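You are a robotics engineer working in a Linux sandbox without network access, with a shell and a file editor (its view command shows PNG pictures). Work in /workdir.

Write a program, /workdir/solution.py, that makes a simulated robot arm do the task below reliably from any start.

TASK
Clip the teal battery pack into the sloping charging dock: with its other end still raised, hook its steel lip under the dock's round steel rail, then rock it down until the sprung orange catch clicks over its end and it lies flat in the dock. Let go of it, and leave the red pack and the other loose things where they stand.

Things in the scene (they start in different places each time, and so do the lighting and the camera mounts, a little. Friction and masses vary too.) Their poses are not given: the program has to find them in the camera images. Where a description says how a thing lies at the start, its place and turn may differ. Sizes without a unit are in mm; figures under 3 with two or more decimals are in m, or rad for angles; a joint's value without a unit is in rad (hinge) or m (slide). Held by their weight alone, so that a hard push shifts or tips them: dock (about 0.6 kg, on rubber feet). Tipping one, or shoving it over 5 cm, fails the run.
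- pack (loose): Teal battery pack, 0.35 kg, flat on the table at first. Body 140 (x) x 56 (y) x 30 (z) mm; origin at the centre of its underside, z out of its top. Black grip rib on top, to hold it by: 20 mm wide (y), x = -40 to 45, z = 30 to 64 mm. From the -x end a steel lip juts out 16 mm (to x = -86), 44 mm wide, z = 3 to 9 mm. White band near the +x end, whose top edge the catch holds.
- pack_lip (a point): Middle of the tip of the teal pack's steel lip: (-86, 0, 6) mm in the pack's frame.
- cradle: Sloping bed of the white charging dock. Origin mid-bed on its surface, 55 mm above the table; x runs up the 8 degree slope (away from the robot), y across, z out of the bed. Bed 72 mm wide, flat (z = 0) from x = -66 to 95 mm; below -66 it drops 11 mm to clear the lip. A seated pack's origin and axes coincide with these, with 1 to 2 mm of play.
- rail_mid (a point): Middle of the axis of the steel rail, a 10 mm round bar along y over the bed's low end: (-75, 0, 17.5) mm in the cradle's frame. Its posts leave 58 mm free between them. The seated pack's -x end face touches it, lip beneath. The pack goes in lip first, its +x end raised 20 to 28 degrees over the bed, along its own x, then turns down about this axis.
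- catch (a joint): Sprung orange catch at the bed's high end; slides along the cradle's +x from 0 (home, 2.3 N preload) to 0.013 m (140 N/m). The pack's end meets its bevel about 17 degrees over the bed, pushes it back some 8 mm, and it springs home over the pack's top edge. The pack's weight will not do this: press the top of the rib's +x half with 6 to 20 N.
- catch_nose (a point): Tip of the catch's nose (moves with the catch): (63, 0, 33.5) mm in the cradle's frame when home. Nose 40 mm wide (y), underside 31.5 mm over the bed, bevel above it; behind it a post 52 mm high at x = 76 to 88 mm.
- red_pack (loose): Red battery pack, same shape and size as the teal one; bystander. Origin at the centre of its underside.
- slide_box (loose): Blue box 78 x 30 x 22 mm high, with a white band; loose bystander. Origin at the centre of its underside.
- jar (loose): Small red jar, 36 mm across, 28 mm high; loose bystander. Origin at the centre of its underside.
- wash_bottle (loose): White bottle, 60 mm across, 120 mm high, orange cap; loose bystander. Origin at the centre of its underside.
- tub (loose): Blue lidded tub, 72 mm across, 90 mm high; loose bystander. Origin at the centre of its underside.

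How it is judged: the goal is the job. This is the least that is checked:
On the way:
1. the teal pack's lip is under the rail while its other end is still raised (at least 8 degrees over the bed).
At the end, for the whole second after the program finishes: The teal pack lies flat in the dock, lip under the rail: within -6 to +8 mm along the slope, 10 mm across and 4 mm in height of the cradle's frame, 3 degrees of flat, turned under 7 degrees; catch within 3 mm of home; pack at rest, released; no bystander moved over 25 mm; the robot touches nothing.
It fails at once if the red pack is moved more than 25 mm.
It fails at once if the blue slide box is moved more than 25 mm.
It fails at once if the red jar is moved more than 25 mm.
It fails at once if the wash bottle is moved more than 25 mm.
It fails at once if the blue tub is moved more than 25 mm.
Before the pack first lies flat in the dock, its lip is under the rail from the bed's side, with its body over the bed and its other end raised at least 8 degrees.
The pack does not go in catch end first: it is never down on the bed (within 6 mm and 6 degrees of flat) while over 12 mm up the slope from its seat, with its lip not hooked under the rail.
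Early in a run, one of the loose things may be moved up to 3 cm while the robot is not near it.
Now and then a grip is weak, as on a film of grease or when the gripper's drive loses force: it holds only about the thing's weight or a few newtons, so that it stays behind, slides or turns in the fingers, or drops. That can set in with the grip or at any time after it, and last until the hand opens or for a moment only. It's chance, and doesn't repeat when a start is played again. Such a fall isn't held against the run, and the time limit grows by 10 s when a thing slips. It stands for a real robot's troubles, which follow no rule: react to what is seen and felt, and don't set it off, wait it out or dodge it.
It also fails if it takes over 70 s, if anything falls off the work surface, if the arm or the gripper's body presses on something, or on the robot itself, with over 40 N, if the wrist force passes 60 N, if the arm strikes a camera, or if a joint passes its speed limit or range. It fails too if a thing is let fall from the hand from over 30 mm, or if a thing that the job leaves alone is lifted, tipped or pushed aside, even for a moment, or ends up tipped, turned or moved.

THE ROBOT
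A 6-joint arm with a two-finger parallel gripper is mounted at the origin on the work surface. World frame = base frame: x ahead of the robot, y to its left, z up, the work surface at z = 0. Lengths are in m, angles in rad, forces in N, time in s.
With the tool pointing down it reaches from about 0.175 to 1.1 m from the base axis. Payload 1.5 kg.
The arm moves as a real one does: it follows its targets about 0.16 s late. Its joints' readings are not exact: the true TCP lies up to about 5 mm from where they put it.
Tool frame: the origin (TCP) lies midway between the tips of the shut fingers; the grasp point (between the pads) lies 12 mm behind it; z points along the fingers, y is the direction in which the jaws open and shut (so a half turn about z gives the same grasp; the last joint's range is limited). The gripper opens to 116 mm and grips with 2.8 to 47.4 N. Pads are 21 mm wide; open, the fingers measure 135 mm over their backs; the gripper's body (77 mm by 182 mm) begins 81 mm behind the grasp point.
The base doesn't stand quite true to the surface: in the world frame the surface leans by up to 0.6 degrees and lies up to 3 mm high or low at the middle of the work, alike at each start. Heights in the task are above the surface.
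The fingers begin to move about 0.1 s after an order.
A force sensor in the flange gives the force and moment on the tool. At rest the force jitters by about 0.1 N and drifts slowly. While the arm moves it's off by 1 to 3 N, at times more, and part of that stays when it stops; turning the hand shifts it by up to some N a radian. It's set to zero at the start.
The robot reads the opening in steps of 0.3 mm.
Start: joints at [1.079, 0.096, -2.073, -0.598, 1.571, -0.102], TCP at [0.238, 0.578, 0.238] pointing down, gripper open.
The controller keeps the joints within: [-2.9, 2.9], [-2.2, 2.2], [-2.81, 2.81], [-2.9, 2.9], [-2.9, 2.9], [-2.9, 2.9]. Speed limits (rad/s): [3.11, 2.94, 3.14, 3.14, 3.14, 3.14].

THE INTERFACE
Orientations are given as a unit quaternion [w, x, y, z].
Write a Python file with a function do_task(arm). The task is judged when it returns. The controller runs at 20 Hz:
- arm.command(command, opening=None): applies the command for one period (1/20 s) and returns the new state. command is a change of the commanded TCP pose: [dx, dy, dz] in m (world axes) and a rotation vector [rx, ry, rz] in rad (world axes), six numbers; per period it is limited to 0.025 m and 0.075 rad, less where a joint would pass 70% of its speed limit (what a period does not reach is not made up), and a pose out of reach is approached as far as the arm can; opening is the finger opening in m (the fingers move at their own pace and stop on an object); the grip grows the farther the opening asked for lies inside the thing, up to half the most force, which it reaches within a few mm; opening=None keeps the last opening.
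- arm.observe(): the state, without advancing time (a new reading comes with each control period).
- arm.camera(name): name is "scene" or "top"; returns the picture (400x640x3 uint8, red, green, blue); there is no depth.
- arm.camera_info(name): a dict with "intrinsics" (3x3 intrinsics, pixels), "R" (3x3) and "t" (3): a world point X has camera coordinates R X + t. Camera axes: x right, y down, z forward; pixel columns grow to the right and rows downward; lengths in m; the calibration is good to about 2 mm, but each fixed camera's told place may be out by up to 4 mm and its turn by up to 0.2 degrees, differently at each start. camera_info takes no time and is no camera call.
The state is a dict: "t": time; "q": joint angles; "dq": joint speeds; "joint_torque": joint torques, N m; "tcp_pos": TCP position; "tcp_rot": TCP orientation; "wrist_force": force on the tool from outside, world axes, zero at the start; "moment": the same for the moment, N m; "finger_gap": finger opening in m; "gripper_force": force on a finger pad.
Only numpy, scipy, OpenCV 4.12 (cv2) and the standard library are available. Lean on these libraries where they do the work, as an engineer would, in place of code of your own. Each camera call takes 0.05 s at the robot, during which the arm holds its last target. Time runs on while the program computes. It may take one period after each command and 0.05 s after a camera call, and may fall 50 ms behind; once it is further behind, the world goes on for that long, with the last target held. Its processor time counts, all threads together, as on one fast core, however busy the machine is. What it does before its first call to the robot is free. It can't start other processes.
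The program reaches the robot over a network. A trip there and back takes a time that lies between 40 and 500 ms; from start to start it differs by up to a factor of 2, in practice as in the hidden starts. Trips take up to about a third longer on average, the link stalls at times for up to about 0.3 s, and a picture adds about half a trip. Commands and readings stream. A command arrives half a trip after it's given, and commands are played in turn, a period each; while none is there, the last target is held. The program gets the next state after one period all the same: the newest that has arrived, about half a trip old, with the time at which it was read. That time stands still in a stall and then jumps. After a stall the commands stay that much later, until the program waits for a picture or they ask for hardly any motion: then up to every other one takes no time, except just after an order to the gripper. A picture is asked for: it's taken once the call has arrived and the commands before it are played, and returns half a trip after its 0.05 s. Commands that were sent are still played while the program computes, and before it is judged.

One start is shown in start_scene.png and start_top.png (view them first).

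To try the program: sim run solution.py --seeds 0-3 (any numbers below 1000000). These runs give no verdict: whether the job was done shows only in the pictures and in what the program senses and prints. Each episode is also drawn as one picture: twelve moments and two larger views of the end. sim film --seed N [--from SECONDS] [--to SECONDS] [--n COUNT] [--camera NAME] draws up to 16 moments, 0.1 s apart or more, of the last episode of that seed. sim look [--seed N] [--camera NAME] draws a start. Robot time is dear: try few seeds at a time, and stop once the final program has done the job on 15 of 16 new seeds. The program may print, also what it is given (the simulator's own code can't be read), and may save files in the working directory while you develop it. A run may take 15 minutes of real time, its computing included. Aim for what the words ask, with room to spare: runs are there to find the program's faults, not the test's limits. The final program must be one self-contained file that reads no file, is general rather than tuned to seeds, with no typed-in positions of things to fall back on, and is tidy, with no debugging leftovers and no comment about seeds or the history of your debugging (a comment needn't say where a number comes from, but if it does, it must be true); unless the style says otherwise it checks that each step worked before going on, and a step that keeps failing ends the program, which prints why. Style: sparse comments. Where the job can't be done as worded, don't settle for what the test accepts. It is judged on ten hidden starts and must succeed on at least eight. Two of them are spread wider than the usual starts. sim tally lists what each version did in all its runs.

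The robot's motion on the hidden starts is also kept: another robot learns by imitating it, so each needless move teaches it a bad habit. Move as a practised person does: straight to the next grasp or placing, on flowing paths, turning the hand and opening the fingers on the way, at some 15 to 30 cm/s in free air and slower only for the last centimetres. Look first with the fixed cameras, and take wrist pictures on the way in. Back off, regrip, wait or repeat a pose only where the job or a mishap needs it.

View /workdir/start_scene.png

View /workdir/start_top.png

```bash
cd /workdir; ls -la; sim --help; sim run --help; sim look --help; sim film --help; python3 -V; nproc; python3 -c "import matplotlib, PIL"
```

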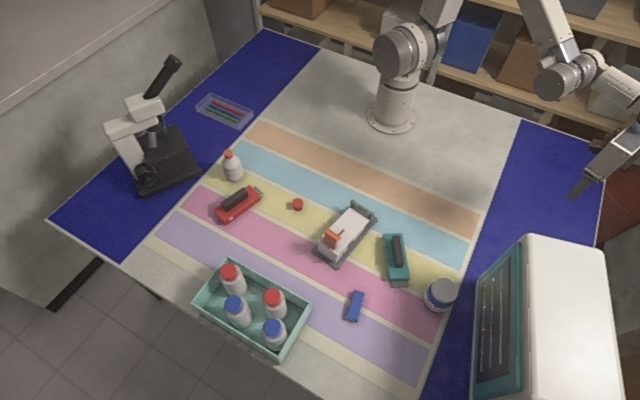

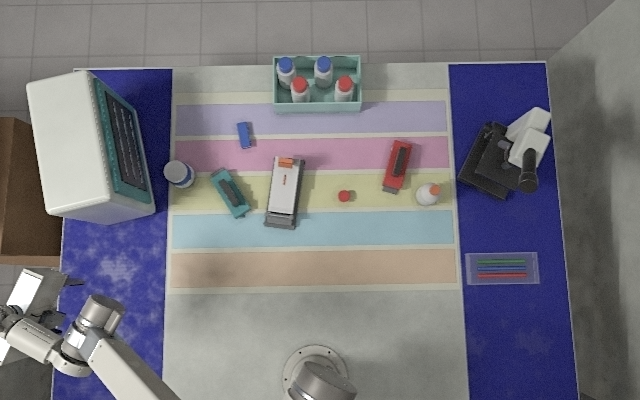

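```text
total 708
drwxr-xr-x  3 agent agent   4096 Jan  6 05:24 .
drwxr-xr-x 23 root  root    4096 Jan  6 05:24 ..
drwxr-xr-x  2 agent agent   4096 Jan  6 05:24 pics
-rw-r--r--  1 agent agent 355814 Jan  1  1970 start_scene.png
-rw-r--r--  1 agent agent 352642 Jan  1  1970 start_top.png
usage: sim [-h] {run,look,film,tally} ...

positional arguments:
  {run,look,film,tally}

options:
  -h, --help            show this help message and exit
usage: sim run [-h] [--seeds SEEDS] [--film] program

positional arguments:
  program

options:
  -h, --help     show this help message and exit
  --seeds SEEDS
  --film
usage: sim look [-h] [--seed SEED] [--camera CAMERA]

options:
  -h, --help       show this help message and exit
  --seed SEED
  --camera CAMERA
usage: sim film [-h] [--seed SEED] [--from START] [--to STOP] [--n N]
                [--camera CAMERA]

options:
  -h, --help       show this help message and exit
  --seed SEED
  --from START
  --to STOP
  --n N
  --camera CAMERA
Python 3.13.15
4
Traceback (most recent call last):
  File "<string>", line 1, in <module>
    import matplotlib, PIL
ModuleNotFoundError: No module named 'matplotlib'
```

```bash
cd /workdir; sim look --seed 1; sim look --seed 2 --camera top; ls -la pics; sim tally
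cat > grab.py <<'E'
import numpy as np, pickle, time, os
def do_task(arm):
    d={}
    s=arm.observe(); print(s)
    for n in ("scene","top"):
        d[n]=[arm.camera(n) for _ in range(2)]; d[n+"_info"]=arm.camera_info(n)
        print(d[n+"_info"], arm.observe()["t"])
    d["s"]=s
    os.makedirs("data",exist_ok=True)
    k=len(os.listdir("data"))
    pickle.dump(d,open(f"data/g{k}_{os.getpid()}.pkl","wb")); print(k,os.getpid())
E
sim run grab.py --seeds 0-0; ls data pics
```

```text
picture: /workdir/pics/look_1.png
picture: /workdir/pics/look_2.png
total 712
drwxr-xr-x 2 agent agent   4096 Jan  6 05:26 .
drwxr-xr-x 3 agent agent   4096 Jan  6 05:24 ..
-rw-r--r-- 1 agent agent 361894 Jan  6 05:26 look_1.png
-rw-r--r-- 1 agent agent 353732 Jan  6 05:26 look_2.png
no runs yet
seed 0: ran (2.24 s)
  peaks (forces smoothed over 0.04 s; joint_speed as a share of its limit): {'wrist_N': 0.02, 'joint_speed': 0.0}
  printed:
    {'t': 0.0, 'q': array([ 1.07849467,  0.0960175 , -2.07382523, -0.59747583,  1.5707991 ,
           -0.10250581]), 'dq': array([ 0.00139036, -0.00076875, -0.00257319, -0.00016476, -0.00222725,
           -0.0005024 ]), 'joint_torque': array([ 1.33962025e-01, -2.87752780e+01,  2.07554413e+01, -2.36772021e+00,
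            6.99747570e-04,  3.67575321e-03]), 'tcp_pos': array([0.23730621, 0.57768532, 0.23768555]), 'tcp_rot': array([ 3.66962053e-04,  8.30662004e-01,  5.56776453e-01, -6.94270792e-04]), 'wrist_force': array([0., 0., 0.]), 'moment': array([-2.78852545e-05, -3.92354440e-04,  2.37339281e-04]), 'gripper_force': 0.0, 'finger_gap': 0.11587499999999999}
    {'intrinsics': array([[362.2652795 ,   0.        , 319.92508589],
           [  0.        , 362.2652795 , 201.50353315],
           [  0.        ,   0.        ,   1.        ]]), 'R': array([[-0.49675425,  0.86786665,  0.00653459],
           [ 0.73968987,  0.42730213, -0.51987671],
           [-0.4539759 , -0.25341739, -0.85421631]]), 't': array([ 0.2607098 , -0.32637297,  1.38656455])} 0.4
    {'intrinsics': array([[443.13351599,   0.        , 319.80720621],
           [  0.        , 443.13351599, 197.48710083],
           [  0.        ,   0.        ,   1.        ]]), 'R': array([[-0.00589028, -0.99997785, -0.00309915],
           [-0.98713118,  0.00630983, -0.15978805],
           [ 0.15980407,  0.00211807, -0.98714648]]), 't': array([-0.02567493,  0.52311368,  1.2416506 ])} 0.8833
    0 955
1 run
data:
g0_955.pkl

pics:
look_1.png
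look_2.png
```

```bash
cd /workdir; sed -i 's/print(s)//; s/print(d\[n+"_info"\], arm.observe()\["t"\])/print(arm.observe()["t"])/' grab.py; sim run grab.py --seeds 1-11; ls data pics
```

```text
seed 1: ran (2.58 s)
  peaks (forces smoothed over 0.04 s; joint_speed as a share of its limit): {'wrist_N': 0.02, 'joint_speed': 0.0}
  printed:
    0.5417
    1.1833
    2 1139
seed 2: ran (2.43 s)
  peaks (forces smoothed over 0.04 s; joint_speed as a share of its limit): {'wrist_N': 0.02, 'joint_speed': 0.0}
  printed:
    0.5167
    1.0667
    1 1142
seed 3: ran (2.36 s)
  peaks (forces smoothed over 0.04 s; joint_speed as a share of its limit): {'wrist_N': 0.02, 'joint_speed': 0.0}
  printed:
    0.4417
    0.9917
    4 1145
seed 4: ran (2.35 s)
  peaks (forces smoothed over 0.04 s; joint_speed as a share of its limit): {'wrist_N': 0.02, 'joint_speed': 0.0}
  printed:
    0.4333
    0.9833
    3 1146
seed 5: ran (2.59 s)
  peaks (forces smoothed over 0.04 s; joint_speed as a share of its limit): {'wrist_N': 0.02, 'joint_speed': 0.0}
  printed:
    0.6833
    1.2083
    5 1798
seed 6: ran (2.32 s)
  peaks (forces smoothed over 0.04 s; joint_speed as a share of its limit): {'wrist_N': 0.02, 'joint_speed': 0.0}
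  printed:
    0.4417
    0.95
    6 1801
seed 7: ran (2.62 s)
  peaks (forces smoothed over 0.04 s; joint_speed as a share of its limit): {'wrist_N': 0.02, 'joint_speed': 0.0}
  printed:
    0.5917
    1.2167
    7 1804
seed 8: ran (2.7 s)
  peaks (forces smoothed over 0.04 s; joint_speed as a share of its limit): {'wrist_N': 0.02, 'joint_speed': 0.0}
  printed:
    0.6
    1.3083
    8 1807
seed 9: ran (2.43 s)
  peaks (forces smoothed over 0.04 s; joint_speed as a share of its limit): {'wrist_N': 0.02, 'joint_speed': 0.0}
  printed:
    0.4667
    1.05
    9 2417
seed 10: ran (2.28 s)
  peaks (forces smoothed over 0.04 s; joint_speed as a share of its limit): {'wrist_N': 0.02, 'joint_speed': 0.0}
  printed:
    0.4333
    0.9083
    10 2457
seed 11: ran (2.45 s)
  peaks (forces smoothed over 0.04 s; joint_speed as a share of its limit): {'wrist_N': 0.02, 'joint_speed': 0.0}
  printed:
    0.4917
    1.075
    11 2460
11 run
data:
g0_955.pkl
g10_2457.pkl
g11_2460.pkl
g1_1142.pkl
g2_1139.pkl
g3_1146.pkl
g4_1145.pkl
g5_1798.pkl
g6_1801.pkl
g7_1804.pkl
g8_1807.pkl
g9_2417.pkl

pics:
look_1.png
look_2.png
```

```bash
cd /workdir; cd data; mv g0_955.pkl s0.pkl; mv g2_1139.pkl s1.pkl; mv g1_1142.pkl s2.pkl; mv g4_1145.pkl s3.pkl; mv g3_1146.pkl s4.pkl; for i in 5 6 7 8 9 10 11; do mv g${i}_*.pkl s$i.pkl; done; cd ..
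cat > m.py <<'E'
import pickle,cv2,numpy as np
for n in("top","scene"):
    ims=[]
    for i in range(12):
        d=pickle.load(open(f"data/s{i}.pkl","rb"))
        ims.append(d[n][0][:,:,::-1])
        I=d[n+"_info"]; print(n,i,np.round(-I["R"].T@I["t"],3),I["intrinsics"][0,0].round(1), np.abs(d[n][0].astype(float)-d[n][1]).mean().round(2))
    cv2.imwrite(f"pics/m_{n}.png",np.vstack([np.hstack(ims[r*3:r*3+3]) for r in range(4)]))
E
python3 m.py
```

View /workdir/pics/m_top.png

View /workdir/pics/m_scene.png

```text
top 0 [ 0.318 -0.032  1.309] 443.1 2.17
top 1 [ 0.303 -0.022  1.332] 443.1 2.1
top 2 [ 0.312 -0.004  1.335] 443.1 2.3
top 3 [ 0.326 -0.021  1.336] 443.1 2.25
top 4 [ 0.303 -0.035  1.336] 443.1 2.11
top 5 [ 0.312 -0.009  1.323] 443.1 2.28
top 6 [ 0.34  -0.036  1.324] 443.1 2.33
top 7 [ 0.3   -0.03   1.315] 443.1 2.15
top 8 [ 0.334 -0.012  1.326] 443.1 2.27
top 9 [ 0.311 -0.023  1.336] 443.1 2.04
top 10 [ 0.338 -0.03   1.342] 443.1 2.29
top 11 [ 0.31  -0.029  1.342] 443.1 1.97
scene 0 [1.    0.265 1.013] 362.3 1.75
scene 1 [1.003 0.243 0.976] 362.3 1.69
scene 2 [1.02  0.269 1.001] 362.3 1.74
scene 3 [1.019 0.253 1.002] 362.3 1.82
scene 4 [1.017 0.279 1.   ] 362.3 1.73
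scene 5 [1.006 0.251 1.   ] 362.3 1.76
scene 6 [1.002 0.257 1.006] 362.3 1.72
scene 7 [0.995 0.246 0.975] 362.3 1.73
scene 8 [1.033 0.263 0.975] 362.3 1.67
scene 9 [1.009 0.271 0.987] 362.3 1.64
scene 10 [1.004 0.268 0.998] 362.3 1.74
scene 11 [0.996 0.281 1.   ] 362.3 1.74
```

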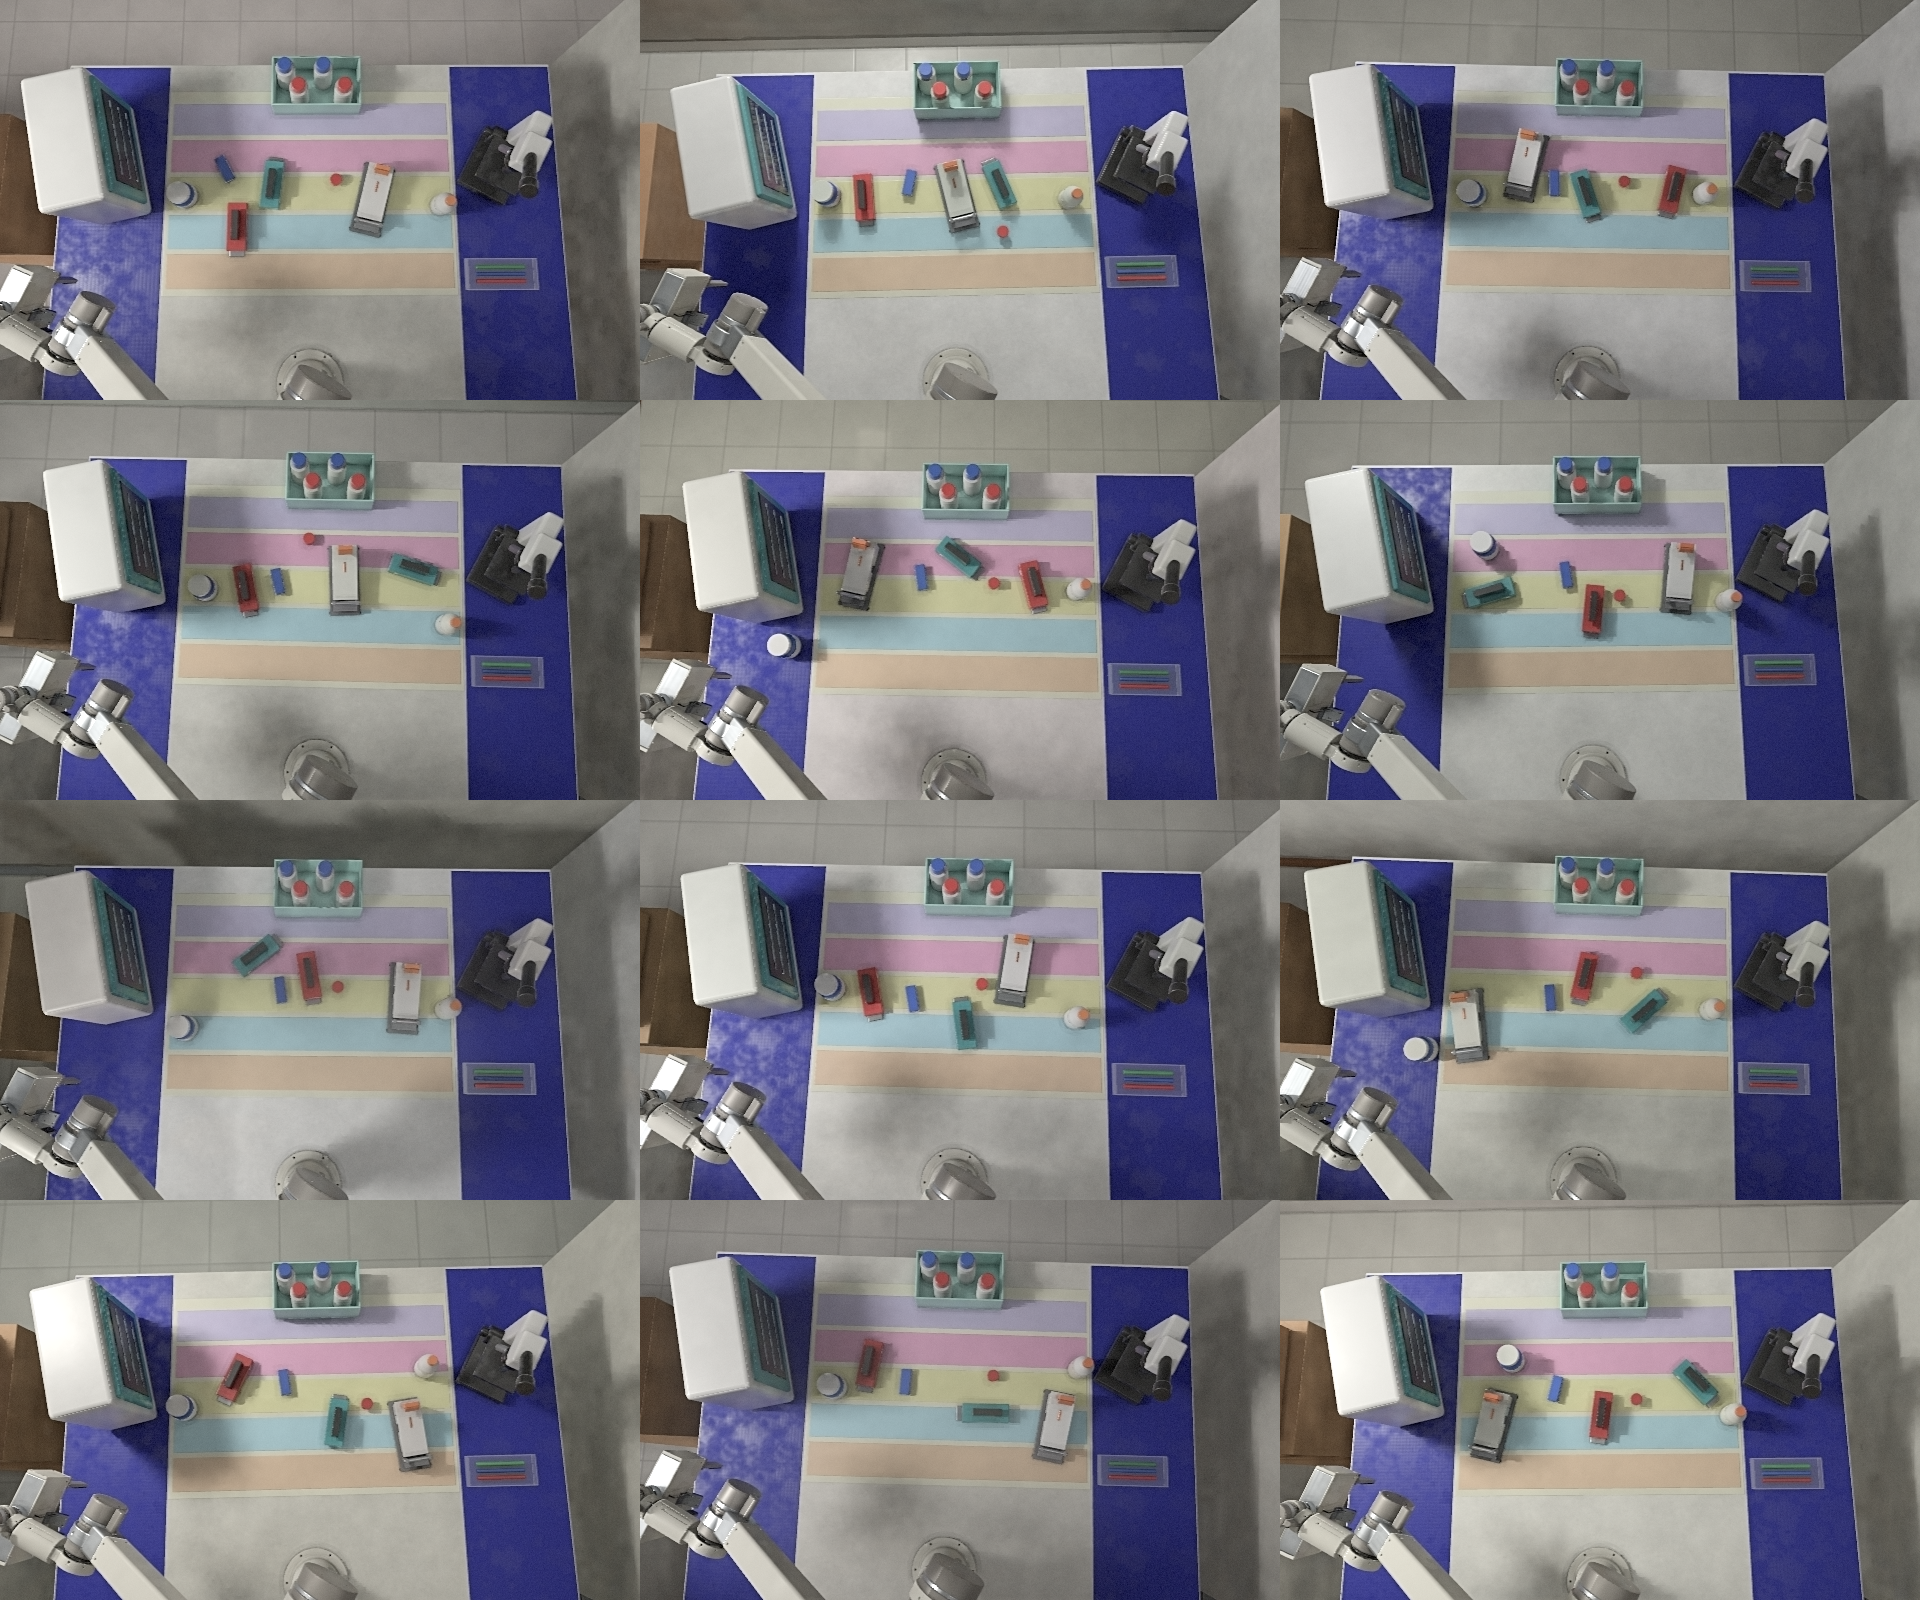

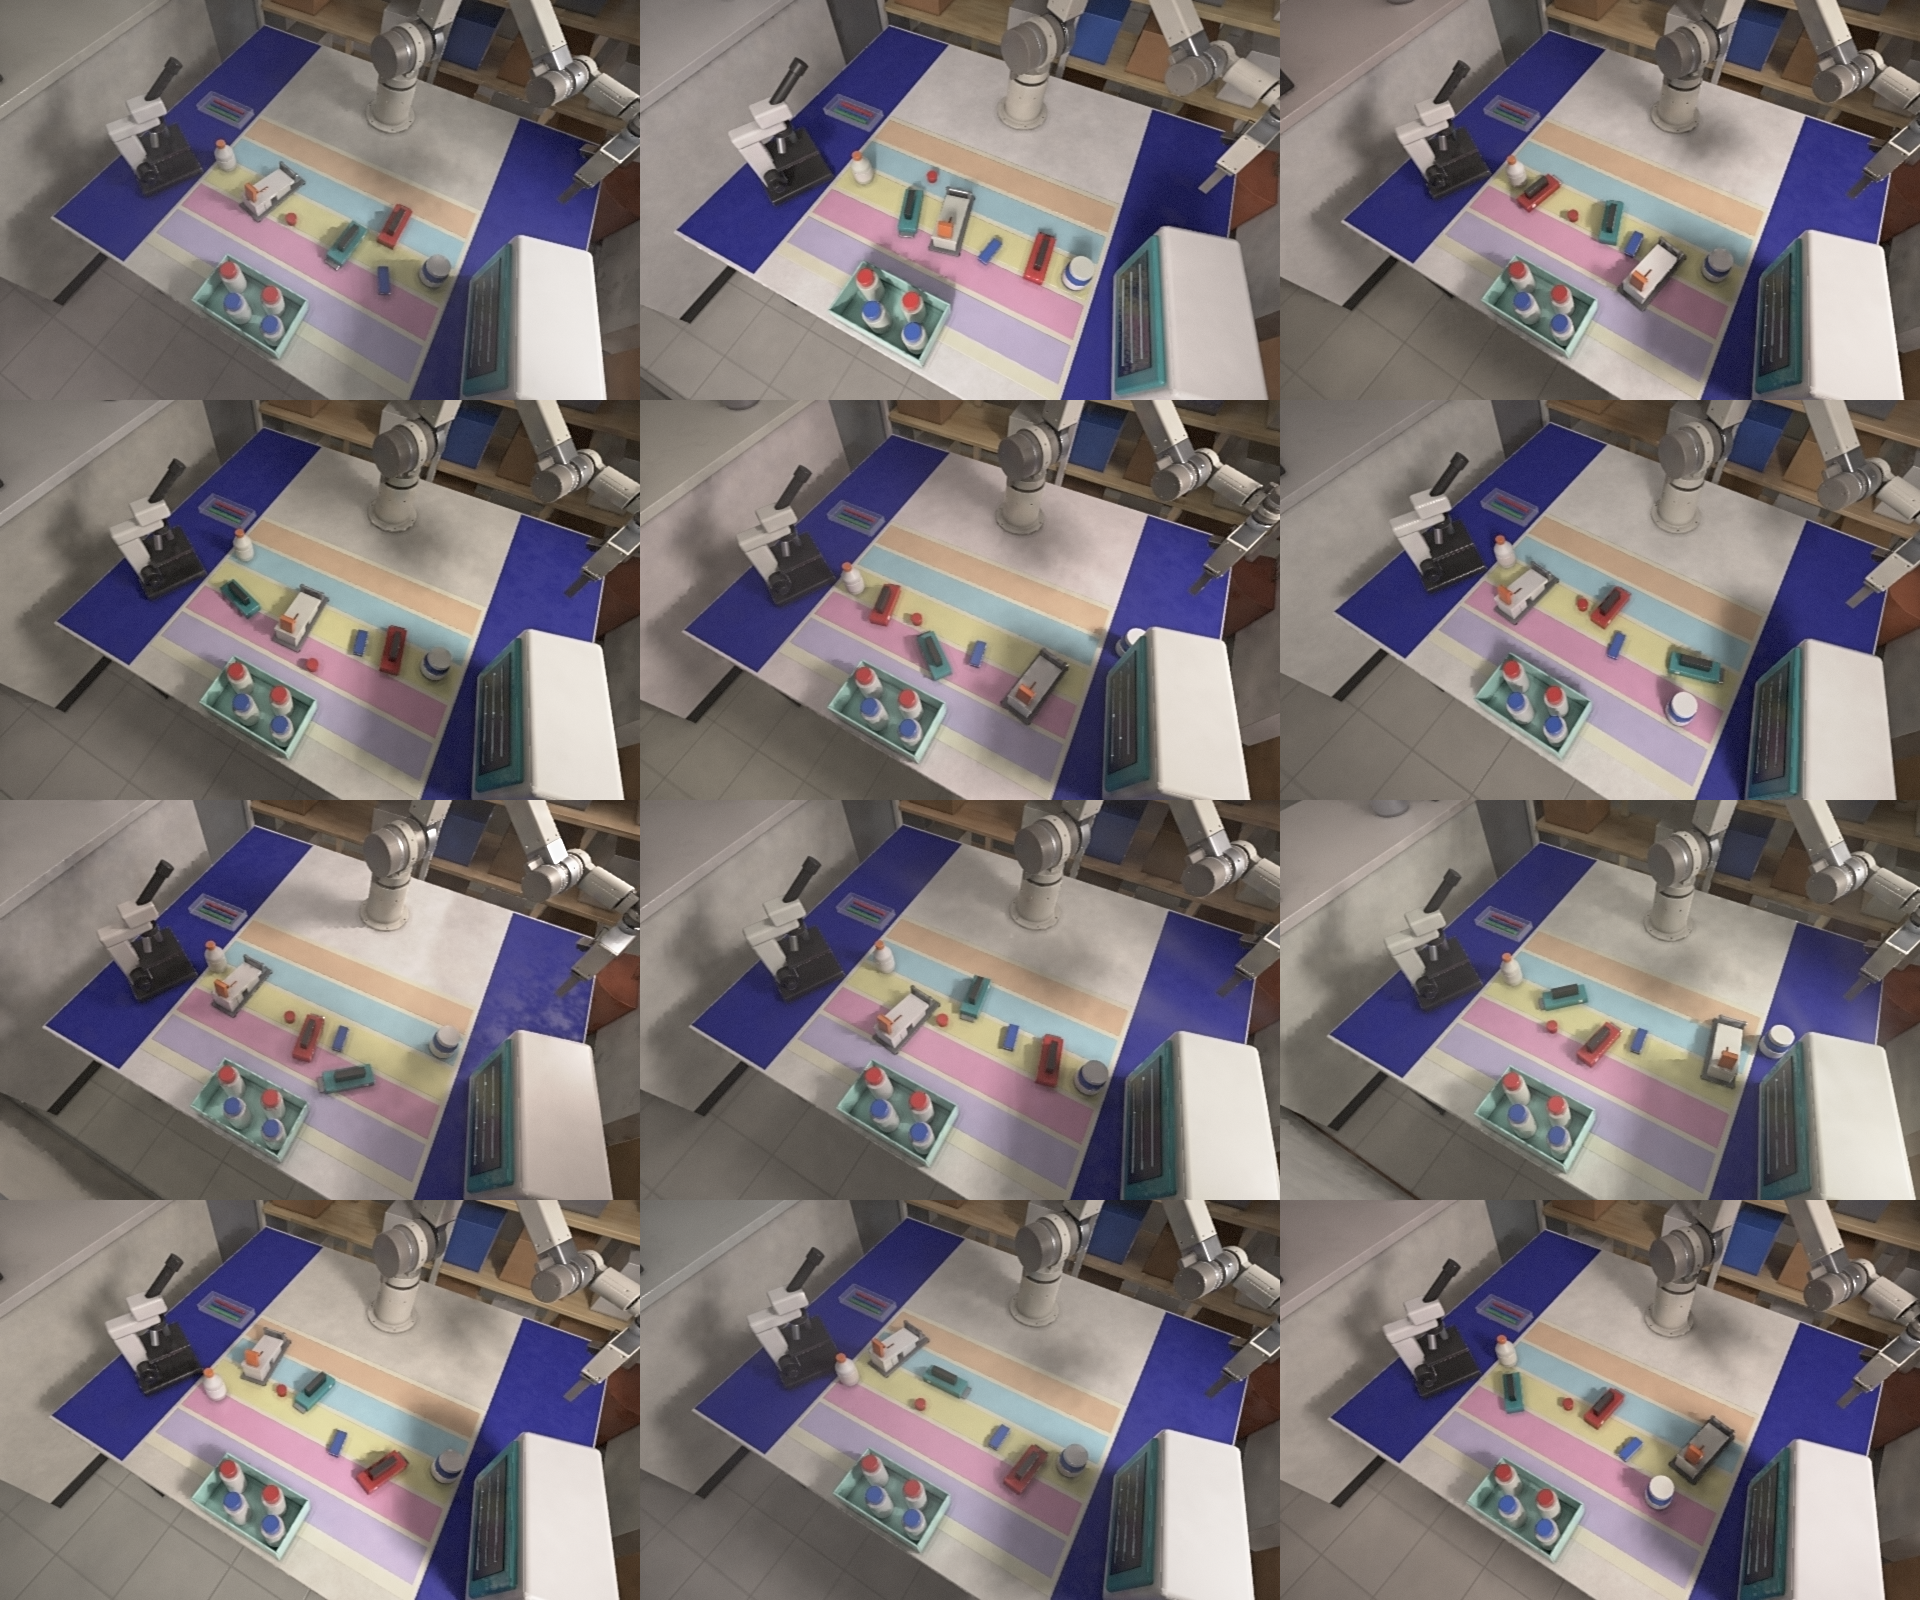

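```bash
cd /workdir; cat > z.py <<'E'
import pickle,cv2,numpy as np
dock={0:(373,198),1:(316,195),2:(247,165),3:(345,178),4:(221,173),5:(399,178),6:(405,197),7:(375,170),8:(189,226),9:(410,235),10:(416,226),11:(211,224)}
pack={0:(273,183),1:(358,185),2:(306,194),3:(415,170),4:(319,157),5:(210,193),6:(257,156),7:(324,223),8:(365,210),9:(338,222),10:(346,213),11:(416,181)}
def bp(I,uv,z):
    C=-I["R"].T@I["t"]; r=I["R"].T@np.linalg.solve(I["intrinsics"],[*uv,1]); return C+r*(z-C[2])/r[2]
def pr(I,X):
    p=I["intrinsics"]@(I["R"]@X+I["t"]); return p[:2]/p[2]
for nm,tab,z,h in(("dock",dock,.05,48),("pack",pack,.03,36)):
    rows=[]
    for n in("top","scene"):
        ims=[]
        for i in range(8):
            d=pickle.load(open(f"data/s{i}.pkl","rb"))
            X=bp(d["top_info"],tab[i],z); u,v=pr(d[n+"_info"],X).astype(int)
            im=np.mean(d[n],0).astype(np.uint8)[v-h:v+h,u-h:u+h,::-1]
            ims.append(cv2.resize(im,(480,480),interpolation=cv2.INTER_CUBIC))
        rows+= [np.hstack(ims[:4]),np.hstack(ims[4:])]
    cv2.imwrite(f"pics/z_{nm}.png",np.vstack(rows))
E
python3 z.py
```

View /workdir/pics/z_dock.png

View /workdir/pics/z_pack.png

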